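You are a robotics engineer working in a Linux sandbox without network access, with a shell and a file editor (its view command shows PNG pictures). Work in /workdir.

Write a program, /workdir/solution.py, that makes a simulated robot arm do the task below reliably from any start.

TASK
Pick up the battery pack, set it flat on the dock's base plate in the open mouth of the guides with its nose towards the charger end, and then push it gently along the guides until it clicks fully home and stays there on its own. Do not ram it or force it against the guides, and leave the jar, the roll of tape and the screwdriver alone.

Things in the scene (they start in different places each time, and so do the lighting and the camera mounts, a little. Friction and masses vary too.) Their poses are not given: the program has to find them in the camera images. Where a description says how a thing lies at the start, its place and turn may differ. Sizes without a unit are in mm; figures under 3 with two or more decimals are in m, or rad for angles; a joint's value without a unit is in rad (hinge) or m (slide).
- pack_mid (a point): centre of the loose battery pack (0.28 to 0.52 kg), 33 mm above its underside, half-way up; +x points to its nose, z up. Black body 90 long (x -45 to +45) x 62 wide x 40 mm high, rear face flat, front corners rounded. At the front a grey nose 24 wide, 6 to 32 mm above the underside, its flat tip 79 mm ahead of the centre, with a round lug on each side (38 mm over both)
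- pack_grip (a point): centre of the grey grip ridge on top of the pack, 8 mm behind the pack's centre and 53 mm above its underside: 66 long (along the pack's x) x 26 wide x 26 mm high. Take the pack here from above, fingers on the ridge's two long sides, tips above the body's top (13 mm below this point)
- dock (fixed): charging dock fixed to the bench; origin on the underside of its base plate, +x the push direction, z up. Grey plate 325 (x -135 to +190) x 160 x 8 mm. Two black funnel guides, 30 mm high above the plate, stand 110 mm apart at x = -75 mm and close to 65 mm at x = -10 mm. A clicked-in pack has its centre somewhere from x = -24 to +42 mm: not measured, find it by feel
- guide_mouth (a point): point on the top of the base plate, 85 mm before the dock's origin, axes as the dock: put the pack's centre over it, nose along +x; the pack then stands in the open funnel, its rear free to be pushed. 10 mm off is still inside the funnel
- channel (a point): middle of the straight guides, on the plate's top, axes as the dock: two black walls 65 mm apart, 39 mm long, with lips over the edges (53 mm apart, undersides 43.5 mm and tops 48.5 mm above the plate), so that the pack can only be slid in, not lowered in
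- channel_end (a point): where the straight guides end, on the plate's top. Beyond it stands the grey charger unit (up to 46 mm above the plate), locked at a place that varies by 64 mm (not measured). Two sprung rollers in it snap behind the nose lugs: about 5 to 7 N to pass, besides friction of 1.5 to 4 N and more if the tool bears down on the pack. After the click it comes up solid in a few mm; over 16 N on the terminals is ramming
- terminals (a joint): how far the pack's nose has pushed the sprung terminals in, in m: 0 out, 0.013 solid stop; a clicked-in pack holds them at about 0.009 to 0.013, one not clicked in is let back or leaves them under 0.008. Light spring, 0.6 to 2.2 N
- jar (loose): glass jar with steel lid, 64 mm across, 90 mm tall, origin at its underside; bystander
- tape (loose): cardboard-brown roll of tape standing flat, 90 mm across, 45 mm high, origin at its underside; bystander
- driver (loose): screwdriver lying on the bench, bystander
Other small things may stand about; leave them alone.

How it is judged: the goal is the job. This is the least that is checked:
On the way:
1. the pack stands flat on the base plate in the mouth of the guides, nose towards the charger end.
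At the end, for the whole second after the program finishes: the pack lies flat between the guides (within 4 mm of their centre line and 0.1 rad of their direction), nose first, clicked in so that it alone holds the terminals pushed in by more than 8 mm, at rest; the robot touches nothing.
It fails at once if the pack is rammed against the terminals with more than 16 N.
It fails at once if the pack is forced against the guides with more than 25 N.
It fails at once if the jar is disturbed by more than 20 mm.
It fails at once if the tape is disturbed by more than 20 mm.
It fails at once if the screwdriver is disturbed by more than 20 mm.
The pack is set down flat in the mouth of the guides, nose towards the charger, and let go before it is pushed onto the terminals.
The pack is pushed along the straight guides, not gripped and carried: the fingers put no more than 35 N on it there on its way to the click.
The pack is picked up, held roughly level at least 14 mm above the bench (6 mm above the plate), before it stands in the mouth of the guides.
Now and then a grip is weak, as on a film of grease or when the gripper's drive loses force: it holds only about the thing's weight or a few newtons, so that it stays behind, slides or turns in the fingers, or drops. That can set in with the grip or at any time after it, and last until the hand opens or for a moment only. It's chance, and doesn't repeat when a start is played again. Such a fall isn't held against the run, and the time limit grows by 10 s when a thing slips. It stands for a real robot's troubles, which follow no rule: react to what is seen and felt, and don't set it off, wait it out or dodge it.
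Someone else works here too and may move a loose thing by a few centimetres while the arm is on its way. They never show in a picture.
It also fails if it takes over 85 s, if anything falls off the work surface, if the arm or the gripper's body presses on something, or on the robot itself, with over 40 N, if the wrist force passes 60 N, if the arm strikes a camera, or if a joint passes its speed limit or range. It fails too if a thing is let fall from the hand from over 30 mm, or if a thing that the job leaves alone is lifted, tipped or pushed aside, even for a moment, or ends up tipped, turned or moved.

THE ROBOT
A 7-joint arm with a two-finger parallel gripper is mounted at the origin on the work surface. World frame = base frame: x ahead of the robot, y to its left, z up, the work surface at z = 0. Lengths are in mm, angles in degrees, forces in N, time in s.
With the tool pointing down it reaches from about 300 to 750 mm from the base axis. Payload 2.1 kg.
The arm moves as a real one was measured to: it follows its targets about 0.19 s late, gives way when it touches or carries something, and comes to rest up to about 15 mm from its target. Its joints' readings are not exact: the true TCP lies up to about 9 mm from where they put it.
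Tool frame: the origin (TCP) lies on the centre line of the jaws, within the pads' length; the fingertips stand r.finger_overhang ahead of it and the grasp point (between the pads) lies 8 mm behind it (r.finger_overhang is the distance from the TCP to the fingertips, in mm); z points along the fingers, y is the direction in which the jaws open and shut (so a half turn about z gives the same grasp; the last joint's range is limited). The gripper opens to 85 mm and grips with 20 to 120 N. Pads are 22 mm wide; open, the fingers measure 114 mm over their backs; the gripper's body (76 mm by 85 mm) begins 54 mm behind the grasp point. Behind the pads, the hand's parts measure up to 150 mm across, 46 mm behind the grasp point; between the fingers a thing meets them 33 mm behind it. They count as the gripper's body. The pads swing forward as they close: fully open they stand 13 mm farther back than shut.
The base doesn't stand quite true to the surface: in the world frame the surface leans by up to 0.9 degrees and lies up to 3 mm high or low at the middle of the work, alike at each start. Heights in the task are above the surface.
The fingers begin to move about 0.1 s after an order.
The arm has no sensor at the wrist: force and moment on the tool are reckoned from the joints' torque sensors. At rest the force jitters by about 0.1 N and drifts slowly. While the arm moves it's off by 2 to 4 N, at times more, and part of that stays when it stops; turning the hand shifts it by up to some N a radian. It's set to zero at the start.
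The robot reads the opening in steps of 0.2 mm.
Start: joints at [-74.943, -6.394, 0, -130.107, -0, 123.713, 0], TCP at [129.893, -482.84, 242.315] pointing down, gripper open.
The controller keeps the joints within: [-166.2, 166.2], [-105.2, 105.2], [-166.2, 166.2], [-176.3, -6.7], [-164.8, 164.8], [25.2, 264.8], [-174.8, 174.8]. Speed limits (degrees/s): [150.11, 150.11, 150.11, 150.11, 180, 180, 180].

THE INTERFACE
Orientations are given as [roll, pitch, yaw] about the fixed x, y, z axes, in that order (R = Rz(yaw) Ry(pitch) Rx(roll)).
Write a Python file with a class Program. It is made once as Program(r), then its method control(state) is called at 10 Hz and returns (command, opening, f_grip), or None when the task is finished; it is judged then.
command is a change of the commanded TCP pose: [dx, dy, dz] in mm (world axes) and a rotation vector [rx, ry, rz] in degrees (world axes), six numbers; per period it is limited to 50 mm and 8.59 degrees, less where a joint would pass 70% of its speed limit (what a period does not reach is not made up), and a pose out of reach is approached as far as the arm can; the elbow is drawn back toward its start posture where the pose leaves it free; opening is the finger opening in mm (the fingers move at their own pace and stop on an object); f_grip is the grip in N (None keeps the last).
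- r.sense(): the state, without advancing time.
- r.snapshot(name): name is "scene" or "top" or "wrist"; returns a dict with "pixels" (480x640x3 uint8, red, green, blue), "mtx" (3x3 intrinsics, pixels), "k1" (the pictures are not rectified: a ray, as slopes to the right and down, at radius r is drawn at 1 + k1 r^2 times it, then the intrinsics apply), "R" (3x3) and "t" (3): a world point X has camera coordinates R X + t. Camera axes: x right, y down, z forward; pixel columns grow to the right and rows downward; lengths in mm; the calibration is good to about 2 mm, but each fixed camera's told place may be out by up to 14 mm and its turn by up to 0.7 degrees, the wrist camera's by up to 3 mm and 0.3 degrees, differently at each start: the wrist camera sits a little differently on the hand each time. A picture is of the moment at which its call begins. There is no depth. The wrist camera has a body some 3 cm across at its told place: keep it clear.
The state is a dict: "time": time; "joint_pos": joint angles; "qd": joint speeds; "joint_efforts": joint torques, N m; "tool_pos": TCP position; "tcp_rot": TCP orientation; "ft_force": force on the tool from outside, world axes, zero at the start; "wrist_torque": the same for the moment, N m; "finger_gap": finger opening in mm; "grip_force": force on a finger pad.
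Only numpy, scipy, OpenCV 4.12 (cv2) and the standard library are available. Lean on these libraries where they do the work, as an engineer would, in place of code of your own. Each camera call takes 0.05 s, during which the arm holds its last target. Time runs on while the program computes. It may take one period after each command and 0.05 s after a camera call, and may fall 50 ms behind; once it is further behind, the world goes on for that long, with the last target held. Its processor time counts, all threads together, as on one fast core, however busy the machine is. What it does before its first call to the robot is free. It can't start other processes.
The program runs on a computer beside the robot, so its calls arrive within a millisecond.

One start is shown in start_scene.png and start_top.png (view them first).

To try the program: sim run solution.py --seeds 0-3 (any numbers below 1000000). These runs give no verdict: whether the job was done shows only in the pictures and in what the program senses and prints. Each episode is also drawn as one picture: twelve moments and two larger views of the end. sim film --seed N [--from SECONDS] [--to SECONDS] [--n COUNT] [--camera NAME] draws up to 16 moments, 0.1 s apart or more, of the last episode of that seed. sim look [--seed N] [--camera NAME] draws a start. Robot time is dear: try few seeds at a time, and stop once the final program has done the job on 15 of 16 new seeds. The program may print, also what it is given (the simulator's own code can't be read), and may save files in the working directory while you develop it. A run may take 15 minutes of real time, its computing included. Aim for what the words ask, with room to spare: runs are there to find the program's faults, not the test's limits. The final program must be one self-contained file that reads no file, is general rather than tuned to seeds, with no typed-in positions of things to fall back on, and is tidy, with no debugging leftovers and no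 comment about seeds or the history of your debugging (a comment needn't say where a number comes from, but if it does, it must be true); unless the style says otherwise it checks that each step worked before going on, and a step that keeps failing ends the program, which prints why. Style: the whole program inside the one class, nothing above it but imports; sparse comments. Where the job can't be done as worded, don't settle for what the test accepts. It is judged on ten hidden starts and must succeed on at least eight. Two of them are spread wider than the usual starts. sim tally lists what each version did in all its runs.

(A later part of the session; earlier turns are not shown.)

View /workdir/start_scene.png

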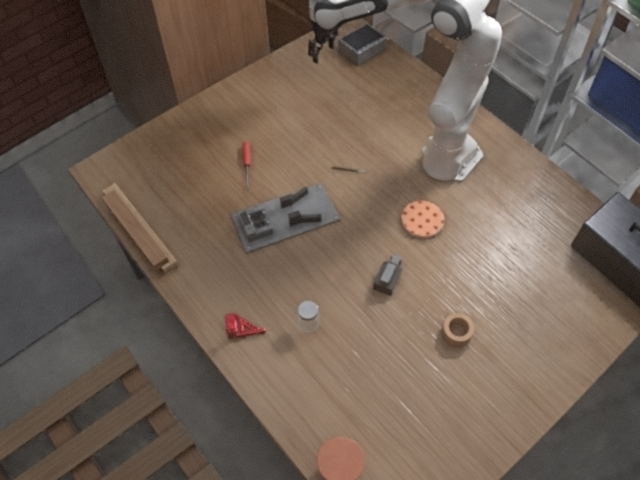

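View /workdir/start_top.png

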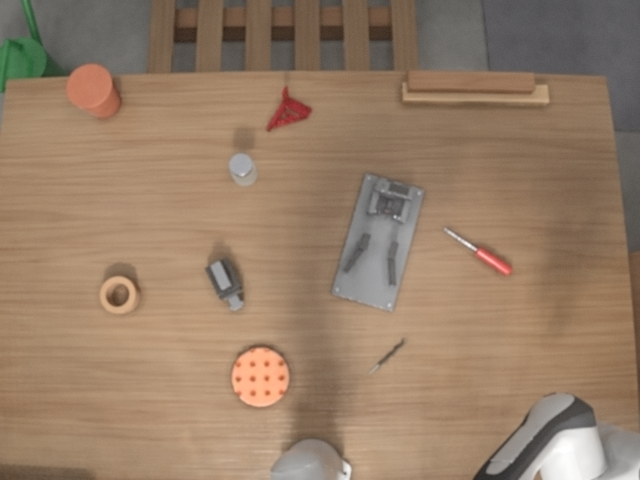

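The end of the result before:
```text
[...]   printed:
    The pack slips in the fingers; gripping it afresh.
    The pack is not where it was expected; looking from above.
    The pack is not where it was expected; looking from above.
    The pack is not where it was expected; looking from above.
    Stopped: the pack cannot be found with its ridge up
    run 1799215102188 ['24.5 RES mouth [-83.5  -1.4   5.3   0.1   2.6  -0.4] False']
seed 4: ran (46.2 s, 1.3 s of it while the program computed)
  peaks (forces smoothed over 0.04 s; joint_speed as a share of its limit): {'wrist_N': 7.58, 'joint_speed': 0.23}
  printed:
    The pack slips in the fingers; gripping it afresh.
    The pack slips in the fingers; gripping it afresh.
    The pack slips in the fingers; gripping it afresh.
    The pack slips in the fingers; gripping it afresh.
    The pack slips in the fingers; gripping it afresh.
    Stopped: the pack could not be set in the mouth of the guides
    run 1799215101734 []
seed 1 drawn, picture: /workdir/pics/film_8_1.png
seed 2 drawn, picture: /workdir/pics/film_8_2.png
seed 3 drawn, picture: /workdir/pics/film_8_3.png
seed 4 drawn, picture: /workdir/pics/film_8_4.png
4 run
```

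```bash
cd /workdir; python3 show.py 108288 | head -14; cp m1.png ma.png; python3 show.py 102188; cp m1.png mb.png; python3 show.py 101734 | head -24
```

View /workdir/ma.png

View /workdir/mb.png

View /workdir/m1.png

```text
0.0   fit 0 138 [ 657.6 -179.3    0.    -0.    -0.   -22.8] 1.0 hand [-155.2  588.4 -241.5   -0.1   -0.1   52.2] dock None
0.0 survey_dock [ 129.8 -482.5  241.2   -0.     0.1  -74.9] 85.491 [0. 0. 0.]
3.7   fit 1 138 [ 652.  -191.7   -0.7   -0.2   -0.7  -22.6] 1.0 hand [  -6.3  -15.4 -173.9   -0.5    0.1    0.8] dock [ -0.4 -13.6  -0.7  -0.2  -0.7   0.1]
3.7 find_pack [ 661.  -180.   173.4    0.3   -0.9  -23.4] 85.077 [0.2 0.3 0.1]
6.5   fit 2 125 [ 737.3 -217.5    5.7  -27.4   -4.5 -115.6] 0.46 hand [ -19.4   -0.5 -158.3  -27.8   -4.8  145.3] dock [ 89.    8.9   5.5 -28.4  -4.2 -92.9]
15.1   fit 4 125 [ 733.7 -224.7    6.   -27.4  -13.9 -112.9] 0.5 hand [ -29.3    4.6 -157.   -27.7  -14.5  148.1] dock [ 88.4   0.8   5.8 -28.4 -13.5 -90.1]
24.6   fit 6 135 [639.4 273.7  -2.9  -0.5   0.  138.8] 0.98 hand [ -51.3   15.2 -166.     0.2    0.5  -10.2] dock [-190.3  424.7    4.3   -0.6   -1.   161.4]
24.6 pick [602.8 310.5 163.6  -0.8  -0.3 149. ] 85.077 [-2.2 -1.   0.7]
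24.6 reach_for [602.8 310.5 163.6  -0.8  -0.3 149. ] 85.077 [-2.2 -1.   0.7]
26.1   fit 7 135 [638.2 274.4  -4.2  -0.8   1.4 139.2] 0.93 hand [  -2.8   -3.1 -102.7   -1.1    1.6    0.1] dock [-191.6  425.     3.    -0.8    0.4  161.8]
27.9   fit 8 125 [637.1 274.8  -4.4  -0.7   2.1 139.7] 0.85 hand [ -0.3   1.6 -58.4  -0.7   2.1   0.7] dock [-192.8  424.9    2.9   -0.8    1.1  162.3]
29.0   fit 9 135 [638.2 275.3  -4.5  -0.8   2.  139. ] 0.68 hand [ -0.7   0.7 -56.8  -0.7   2.   -0.2] dock [-192.   425.8    2.8   -0.8    1.   161.6]
29.7   fit 10 125 [640.2 275.   18.1  -0.8   2.1 138.8] 0.75 hand [  0.    0.7 -56.5  -0.6   2.1  -0.1] dock [-189.7  426.2   25.3   -0.9    1.1  161.4]
30.7   fit 11 125 [640.5 274.6 111.6  -0.8   2.4 138.3] 0.74 hand [ -0.4   0.6 -56.2  -0.6   2.2  -0.3] dock [-187.7  425.3  118.8   -0.9    1.4  160.9]
0.0   fit 0 138 [ 534.6 -146.4    0.    -0.    -0.    -5.7] 1.0 hand [-218.9  478.2 -241.7   -0.1   -0.    69.2] dock None
0.0 survey_dock [ 129.8 -482.5  241.2    0.     0.1  -74.9] 85.491 [0. 0. 0.]
3.0   fit 1 138 [ 535.8 -145.     1.5   -0.2   -0.6   -5.6] 1.0 hand [  -0.3   -3.  -173.2   -0.7   -0.5    1.1] dock [ 1.   1.5  1.5 -0.2 -0.6  0.1]
3.0 find_pack [ 536.  -143.6  174.7    0.5   -0.1   -6.7] 85.077 [-0.8 -0.7 -1.5]
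7.6   fit 2 135 [ 411.2  314.6   -2.8    0.5   -1.  -148.6] 0.92 hand [ -45.9  -32.9 -167.5    0.9    0.2   11.6] dock [-169.   445.     2.7   -0.5   -1.9 -142.9]
7.6 pick [382.6 269.  165.6  -0.1  -1.2 199.8] 85.077 [-0.3 -2.7 -1.8]
7.6 reach_for [382.6 269.  165.6  -0.1  -1.2 199.8] 85.077 [-0.3 -2.7 -1.8]
9.3   fit 3 125 [ 412.   315.1   -2.9    0.8    1.3 -148.3] 0.98 hand [ -7.5  -0.7 -99.    1.1   1.9   8.1] dock [-168.2  445.6    2.5   -0.3    0.4 -142.7]
11.0   fit 4 125 [ 411.1  315.2   -2.6    0.7    1.6 -148.3] 1.0 hand [ -1.6  -0.9 -57.9   0.7   1.6   8.3] dock [-169.1  445.6    2.9   -0.3    0.7 -142.6]
12.1   fit 5 135 [ 413.4  314.7   -3.     0.8    1.5 -150.3] 0.65 hand [ -1.3   0.8 -57.3   0.5   1.3   6.1] dock [-166.8  445.3    2.4   -0.2    0.6 -144.6]
12.8   fit 6 125 [ 413.9  312.6   20.     1.     1.4 -150.6] 0.78 hand [ -0.3   0.9 -57.    0.4   1.5   6.1] dock [-165.5  443.1   25.4    0.     0.5 -145. ]
13.8   fit 7 125 [ 415.1  310.6  112.8    1.3    1.5 -150.8] 0.8 hand [ -0.1   0.9 -57.    0.4   1.3   6.1] dock [-161.9  440.8  118.1    0.3    0.5 -145.1]
13.8 place [414.1 312.1 169.8   0.9   0.2 203. ] 25.875 [-0.6 -1.6 -3.9]
18.3   fit 8 125 [ 378.3 -122.5  109.9    0.7    2.3   -3.6] 0.78 hand [ -0.2   0.5 -57.    0.2   1.2   5.8] dock [-155.7    6.2  112.9    1.     3.7    2.1]
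19.6   fit 9 135 [ 443.3 -137.6   63.3   -0.6    2.7   -5.5] 0.8 hand [ -1.3  -0.2 -59.3  -0.5   2.4   5.7] dock [-90.7  -2.1  64.8  -0.3   4.1   0.2]
22.4 let_go [ 452.9 -136.4   64.2   -0.    -0.2  -11.5] 25.875 [-2.3  0.5  0.4]
23.6 check_mouth [ 459.2 -137.6  105.8   -0.    -1.4  -11.5] 56.096999999999994 [-1.1 -0.5 -1.3]
24.5   fit 10 172 [ 535.1 -142.9    0.3   -0.6   -0.5   -5.4] 1.0 hand [  46.2    1.9 -136.7   -0.6    0.7    1.3] dock [-0.4  2.  -0.4 -0.3  0.9  0.3]
24.5   fit 10 125 [ 474.2 -143.1    4.2   -4.2   -6.6   -4.9] 0.46 hand [ -14.2   -5.2 -131.6   -4.2   -5.5    1.7] dock [-60.6  -5.9   4.4  -3.6  -6.2   0.4]
24.5 RES mouth [-83.5  -1.4   5.3   0.1   2.6  -0.4] False
24.5 find_pack [ 486.3 -139.2  136.1   -0.    -1.1   -6.6] 85.077 [-1.3 -0.1 -1.2]
25.8   fit 11 135 [ 455.3 -138.5    9.4    0.4   -3.    -3.4] 0.61 hand [ -34.2   -3.1 -160.5    0.4   -2.1    3.2] dock [-79.7  -3.2   9.8   1.   -2.6   2. ]
25.8 pick [ 487.1 -139.2  170.4    0.1   -0.9   -6.5] 85.077 [-1.4 -0.1 -0.8]
25.8 reach_for [ 487.1 -139.2  170.4    0.1   -0.9   -6.5] 85.077 [-1.4 -0.1 -0.8]
27.3   fit 12 125 [ 458.1 -137.4    8.5   -0.3   -5.9   -3.8] 0.72 hand [  2.8  -2.9 -99.5  -0.6  -6.6   0.2] dock [-77.   -1.8   8.8   0.4  -5.5   1.5]
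29.4   fit 13 125 [ 454.3 -137.     7.3   -1.7   -5.4   -4.8] 0.62 hand [ -4.8   0.7 -57.5  -1.6   0.6  -1.1] dock [-80.9  -1.7   7.6  -1.1  -5.    0.5]
30.5   fit 14 125 [ 454.6 -138.3    7.2   -2.2   -5.3   -4.1] 0.67 hand [ -7.4  -1.2 -57.2  -2.    0.8  -0.5] dock [-80.5  -3.    7.5  -1.6  -4.9   1.2]
31.2   fit 15 125 [ 456.6 -137.5   29.1   -2.1    0.4   -3.9] 0.78 hand [ -7.6  -1.2 -59.4  -2.1   6.5  -0.4] dock [-78.4  -2.2  29.4  -1.4   0.8   1.5]
32.5 let_go [ 454.3 -136.3   67.    -0.2   -5.9   -3.5] 24.633 [-2.2 -1.  -4.6]
33.7 find_pack [ 462.8 -137.5  110.7   -0.4   -7.5   -3.3] 56.096999999999994 [-0.8  0.4 -1.8]
35.1   fit 16 135 [ 514.8 -110.3    4.6   11.5   25.1  165.4] 0.47 hand [  24.    30.4 -172.8   12.4   23.7  169.6] dock [-23.2  30.5   4.8  11.   24.6 170.5]
40.1   fit 18 125 [ 447.4 -139.6   52.3   -1.5   24.7   -4.9] 0.45 hand [ -23.7    0.8 -112.9   -1.6   24.1   -4. ] dock [-87.2  -5.4  52.7  -0.8  25.2   0.8]
0.0   fit 0 138 [581.7 -21.6  -0.   -0.    0.  -23.5] 1.0 hand [-327.2  556.1 -241.9   -0.1   -0.1   51.4] dock None
0.0 survey_dock [ 129.8 -482.5  241.2    0.     0.1  -74.9] 85.491 [0. 0. 0.]
3.6   fit 1 172 [594.8 -33.4  -5.1  -0.5  -1.2 -22.6] 1.0 hand [  11.2   -8.9 -178.7   -1.4   -0.6    1. ] dock [16.8 -5.6 -5.1 -0.5 -1.2  0.9]
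3.6 find_pack [585.2 -22.5 173.5   0.9  -0.6 -23.6] 85.077 [3.3 0.  0.4]
5.4   fit 2 135 [549.2 364.6  -7.1  -0.7  -1.6  23.1] 0.97 hand [ -15.1  -16.7 -170.4   -1.2   -0.7    3.9] dock [-195.2  349.8    5.4    0.5   -1.1   45.7]
5.4 pick [556.2 383.1 163.7   0.5  -0.8  19.2] 85.077 [3.9 1.2 0.3]
5.4 reach_for [556.2 383.1 163.7   0.5  -0.8  19.2] 85.077 [3.9 1.2 0.3]
6.5   fit 3 135 [547.4 365.   -7.4  -1.3  -1.4  23.1] 0.78 hand [ -1.1   4.2 -95.5  -0.9  -2.    0.5] dock [-197.   349.5    5.1   -0.    -0.9   45.7]
8.3   fit 4 135 [547.  366.3  -7.9  -1.2  -0.8  24.4] 0.72 hand [ -0.1   1.6 -58.8  -1.2  -0.8   1.2] dock [-197.9  350.6    4.6    0.1   -0.3   47. ]
9.4   fit 5 135 [548.2 367.   -7.4  -1.3  -0.5  24.5] 0.58 hand [ -2.6   0.1 -59.   -1.3  -0.1   1.3] dock [-197.   351.6    5.1   -0.    -0.1   47.1]
10.1   fit 6 125 [558.  368.3  19.8  -1.4  -9.5  23.2] 0.75 hand [  3.3  -0.4 -54.2  -1.2  -8.6   0.4] dock [-188.   356.3   32.2   -0.1   -9.1   45.6]
11.4 let_go [546.5 365.2  52.4   0.    0.2  23.2] 24.839999999999996 [ 3.8  0.8 -2.9]
12.6 find_pack [556.5 369.1  98.1   0.   -1.7  23. ] 56.096999999999994 [4.2 0.8 1. ]
14.1   fit 7 135 [547.9 363.   -7.1  -0.6  -1.7  22.8] 0.96 hand [ -33.5    0.8 -183.2   -0.2   -0.5   -1.1] dock [-195.8  347.8    5.4    0.6   -1.2   45.4]
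14.1 pick [574.7 375.5 176.8  -0.4  -1.2  23.9] 85.077 [ 4.  -0.4  0.8]
14.1 reach_for [574.7 375.5 176.8  -0.4  -1.2  23.9] 85.077 [ 4.  -0.4  0.8]
15.1   fit 8 135 [546.2 364.   -7.1  -1.3  -1.3  23. ] 0.81 hand [ -0.3   5.7 -96.6  -0.8  -2.3  -0.7] dock [-197.8  348.1    5.5   -0.1   -0.8   45.6]
16.7   fit 9 135 [544.5 364.5  -7.3  -1.3  -1.   23.3] 0.75 hand [ -1.8   1.2 -58.9  -1.4  -1.    0.4] dock [-199.5  347.9    5.3   -0.1   -0.6   45.9]
17.9   fit 10 135 [546.8 365.   -7.   -1.3  -0.8  23.7] 0.53 hand [ -2.5  -0.1 -58.8  -1.4  -0.4   0.9] dock [-197.5  349.2    5.5   -0.    -0.3   46.3]
18.5   fit 11 125 [555.4 368.   20.1  -1.2  -9.4  23. ] 0.72 hand [  3.3  -0.5 -54.2  -1.3  -8.6   0.3] dock [-190.2  355.1   32.5    0.1   -8.9   45.4]
19.9 let_go [545.4 362.8  52.6  -0.    0.2  22.8] 24.839999999999996 [ 3.7  1.  -2.3]
21.1 find_pack [554.6 368.1  98.1   0.2  -1.6  22.7] 56.096999999999994 [2.7 0.7 1.4]
22.6   fit 12 135 [546.9 360.8  -7.5  -0.6  -1.6  22.5] 0.99 hand [ -32.6   -3.2 -183.8   -0.5   -0.5   -0.5] dock [-195.8  345.4    4.9    0.7   -1.1   45.1]
22.6 pick [572.2 375.2 176.9  -0.1  -1.2  23. ] 85.077 [ 3.7 -0.2  0.2]
```

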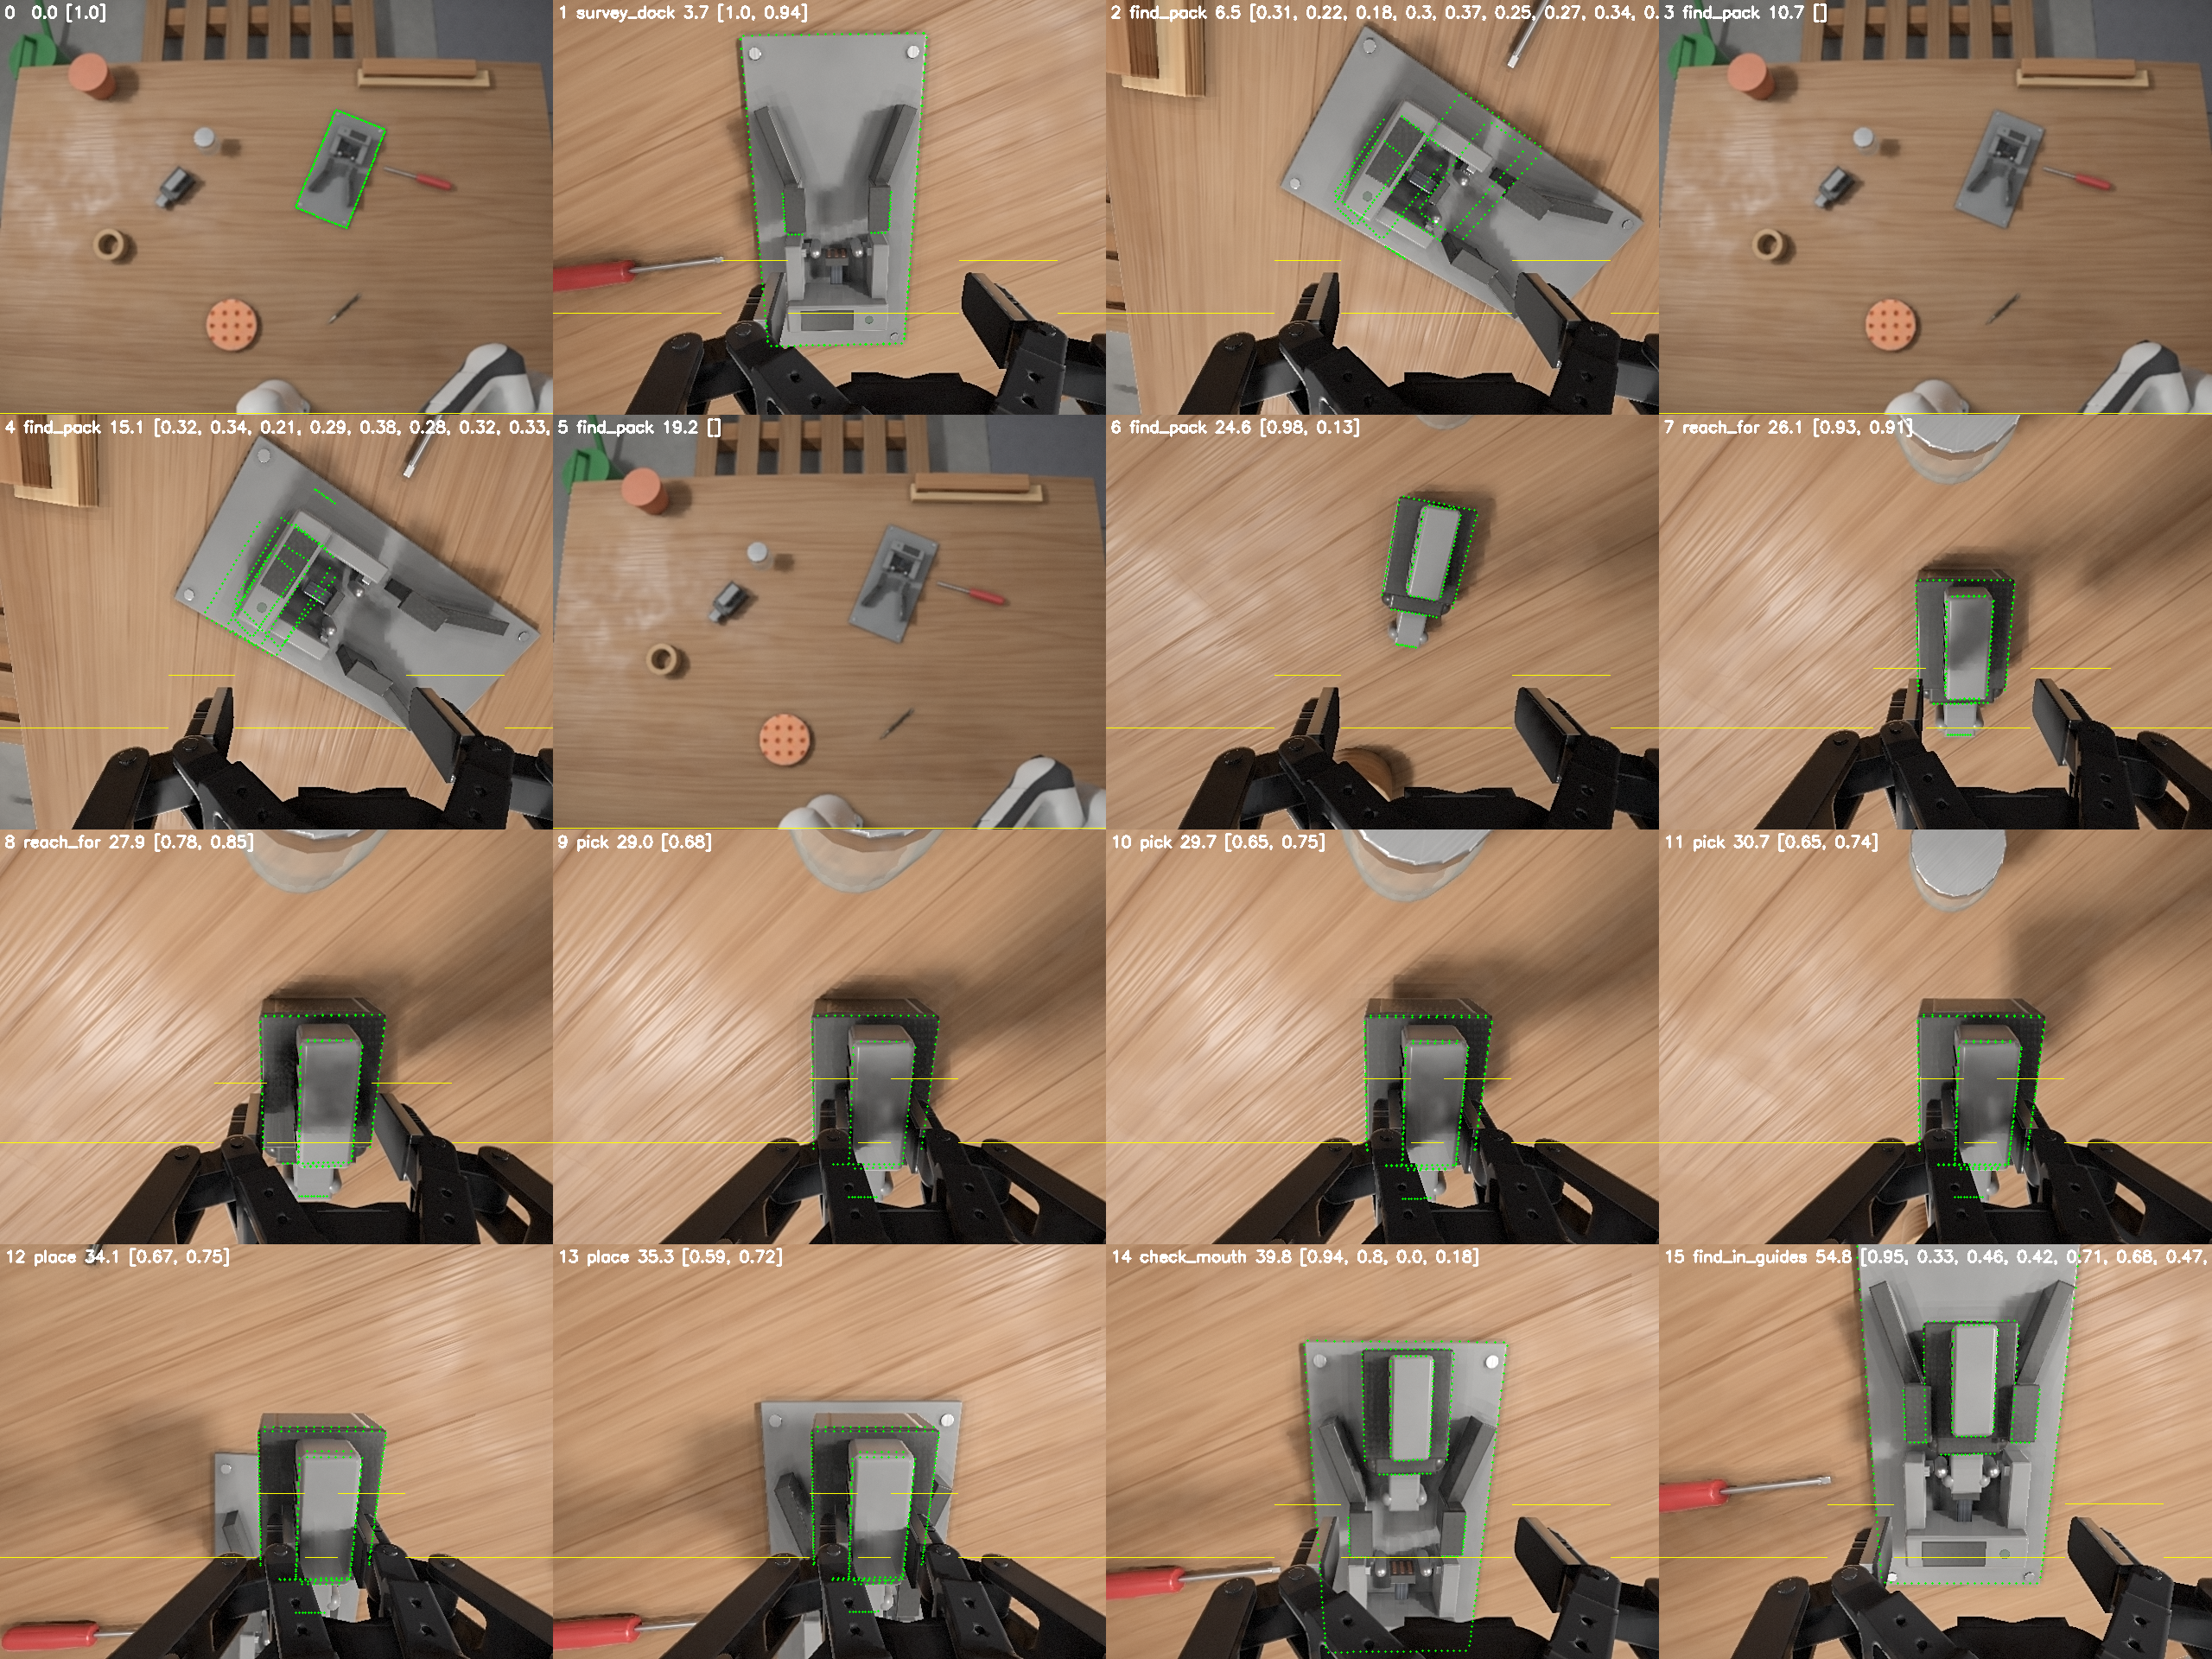

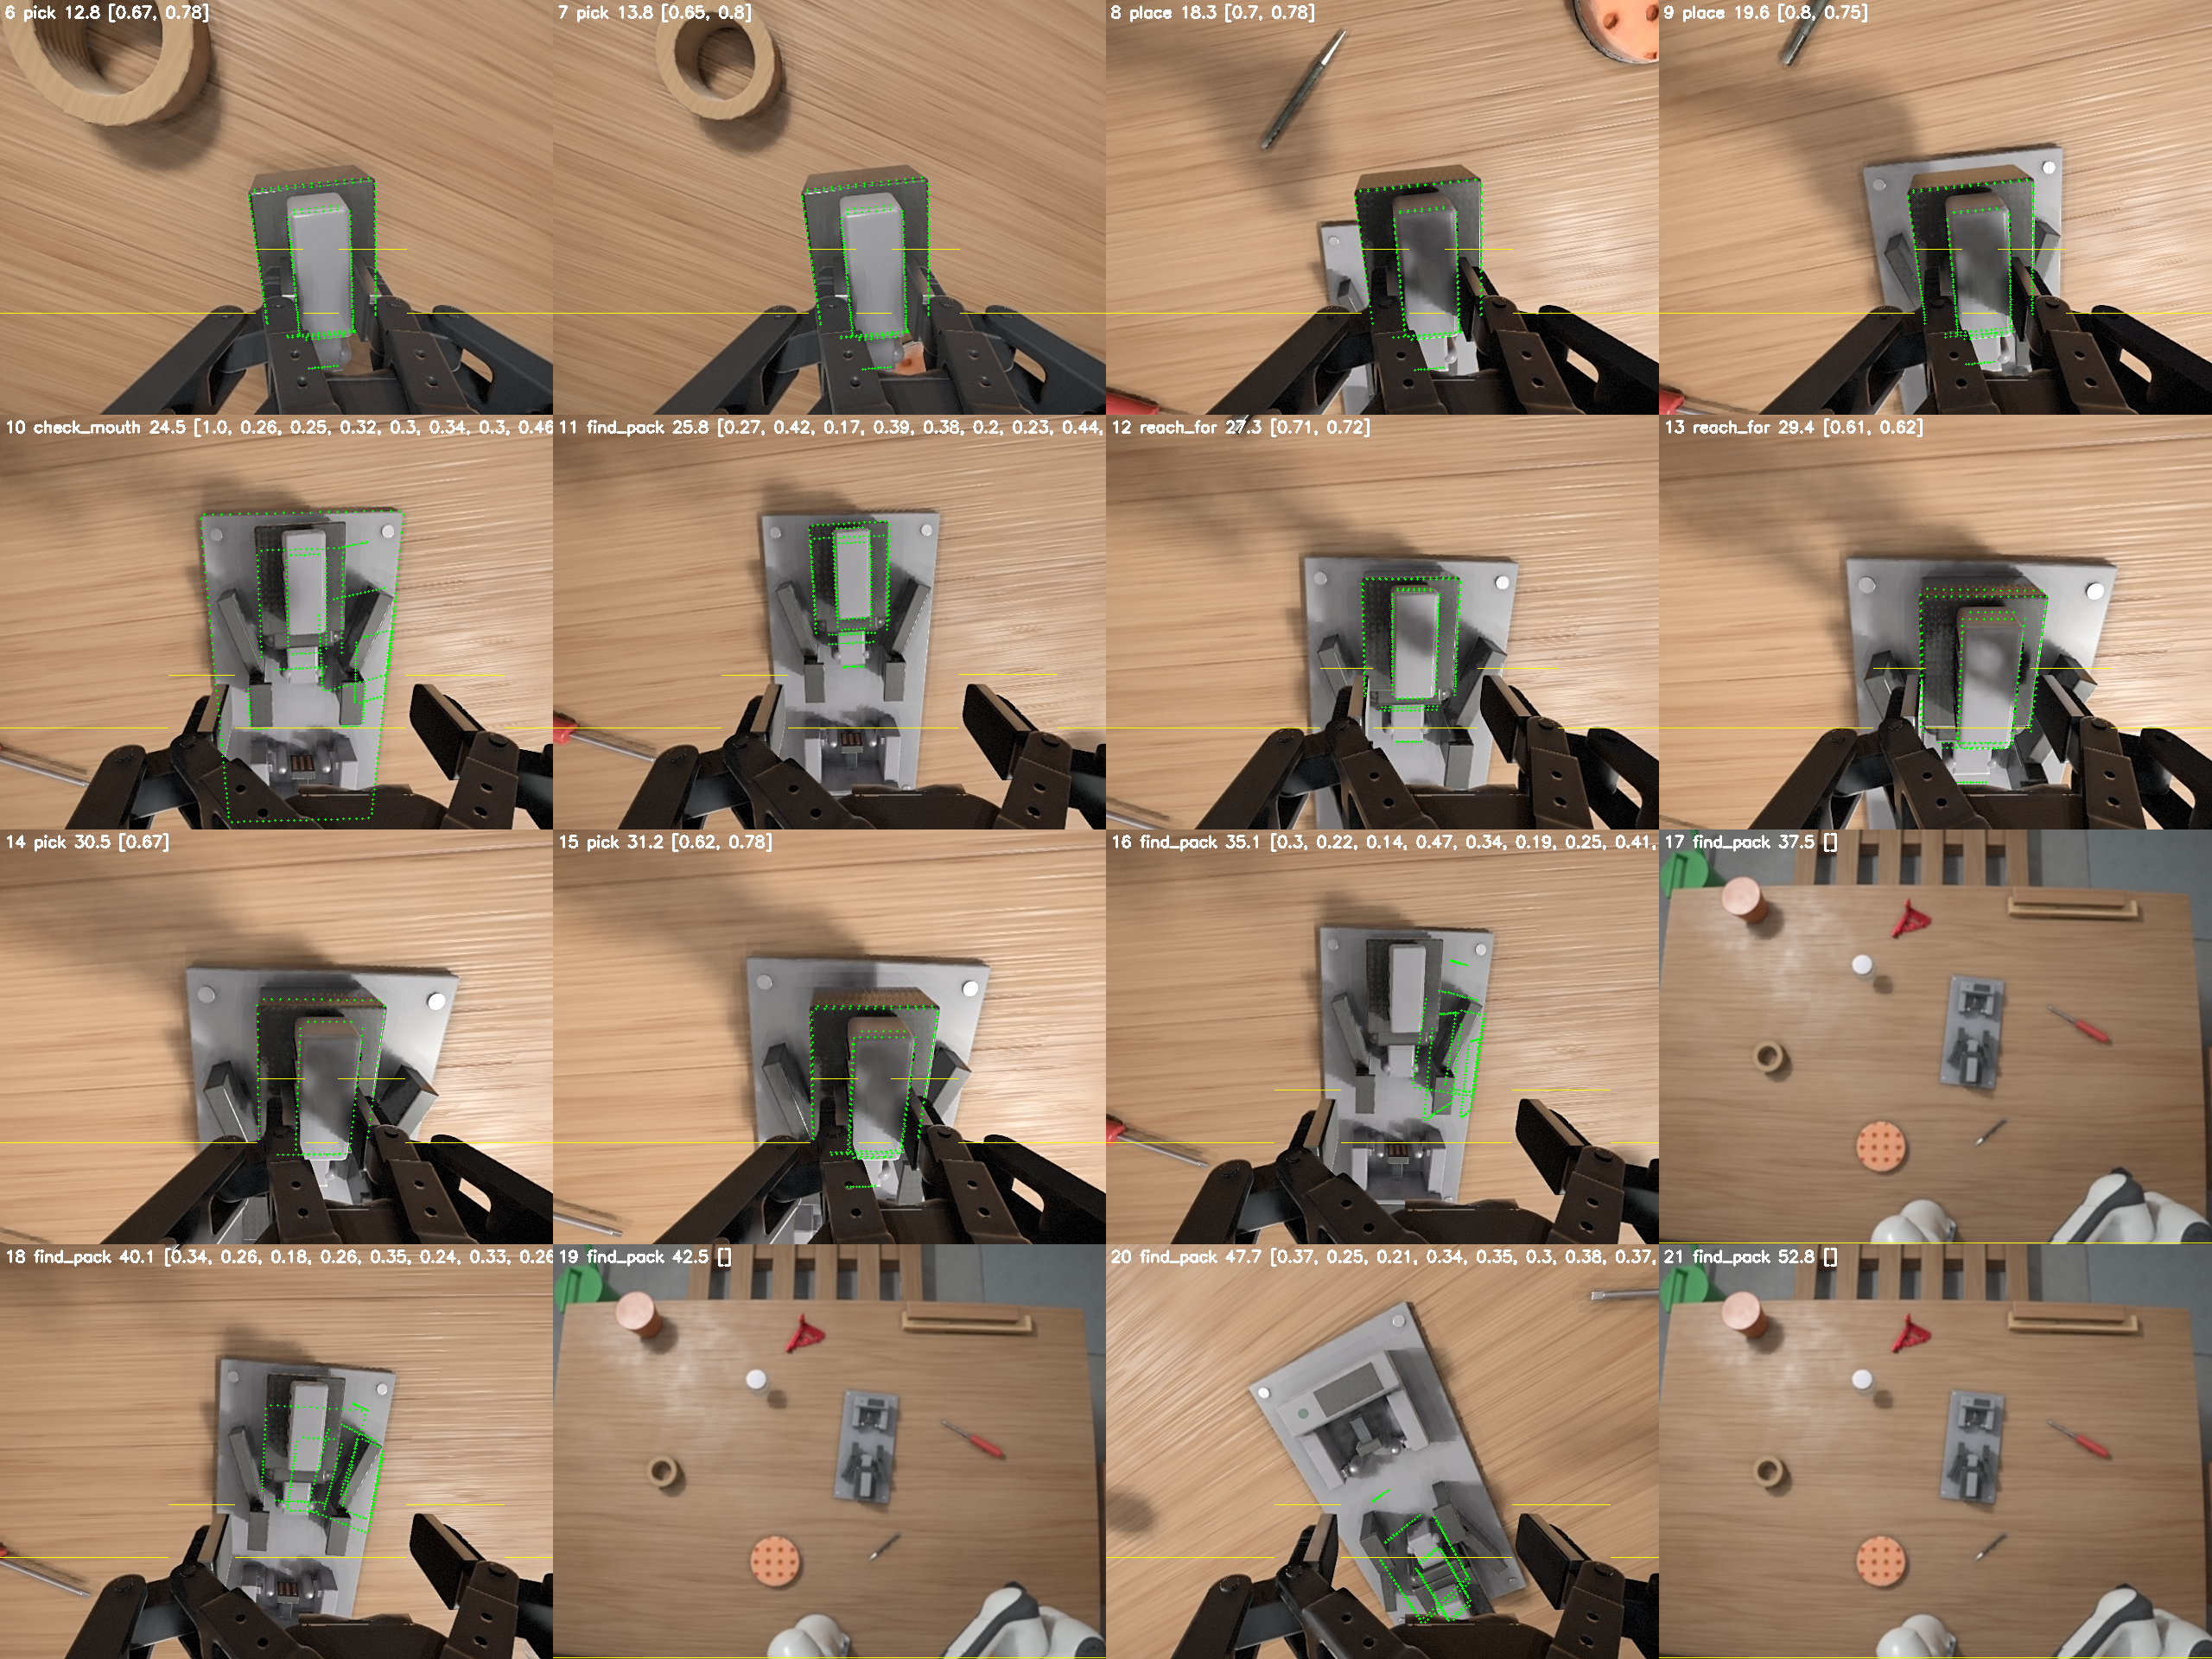

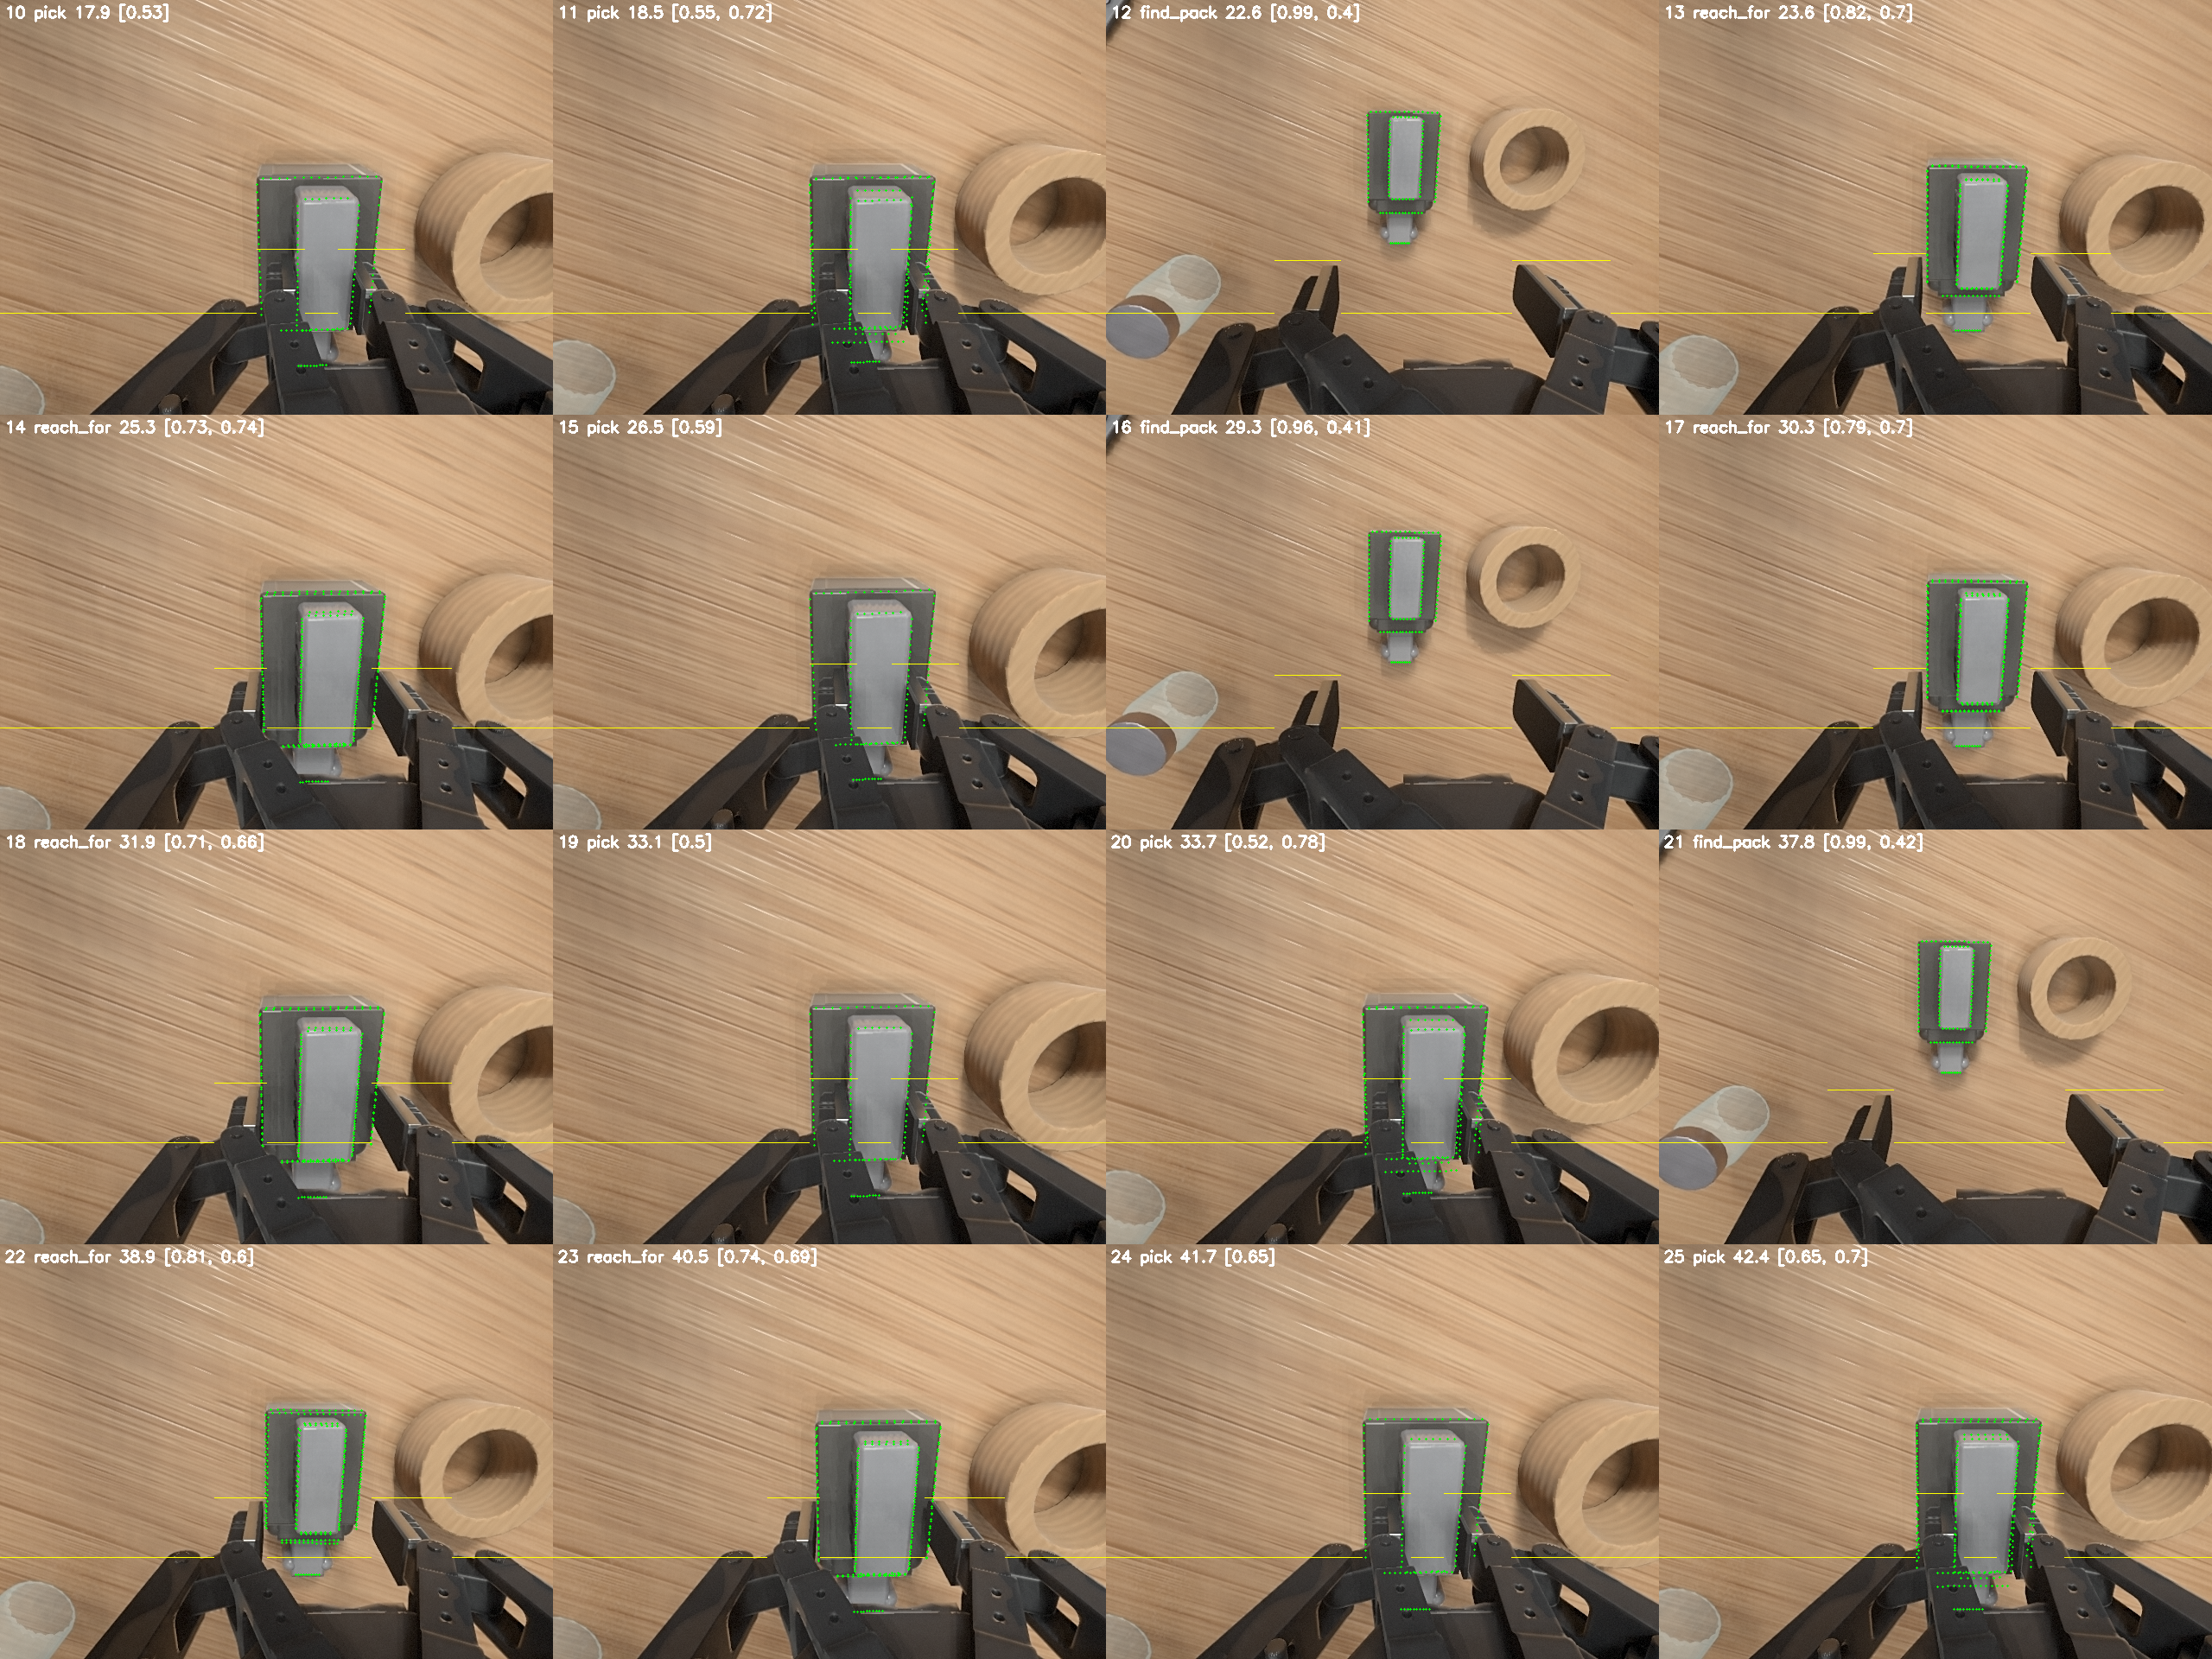

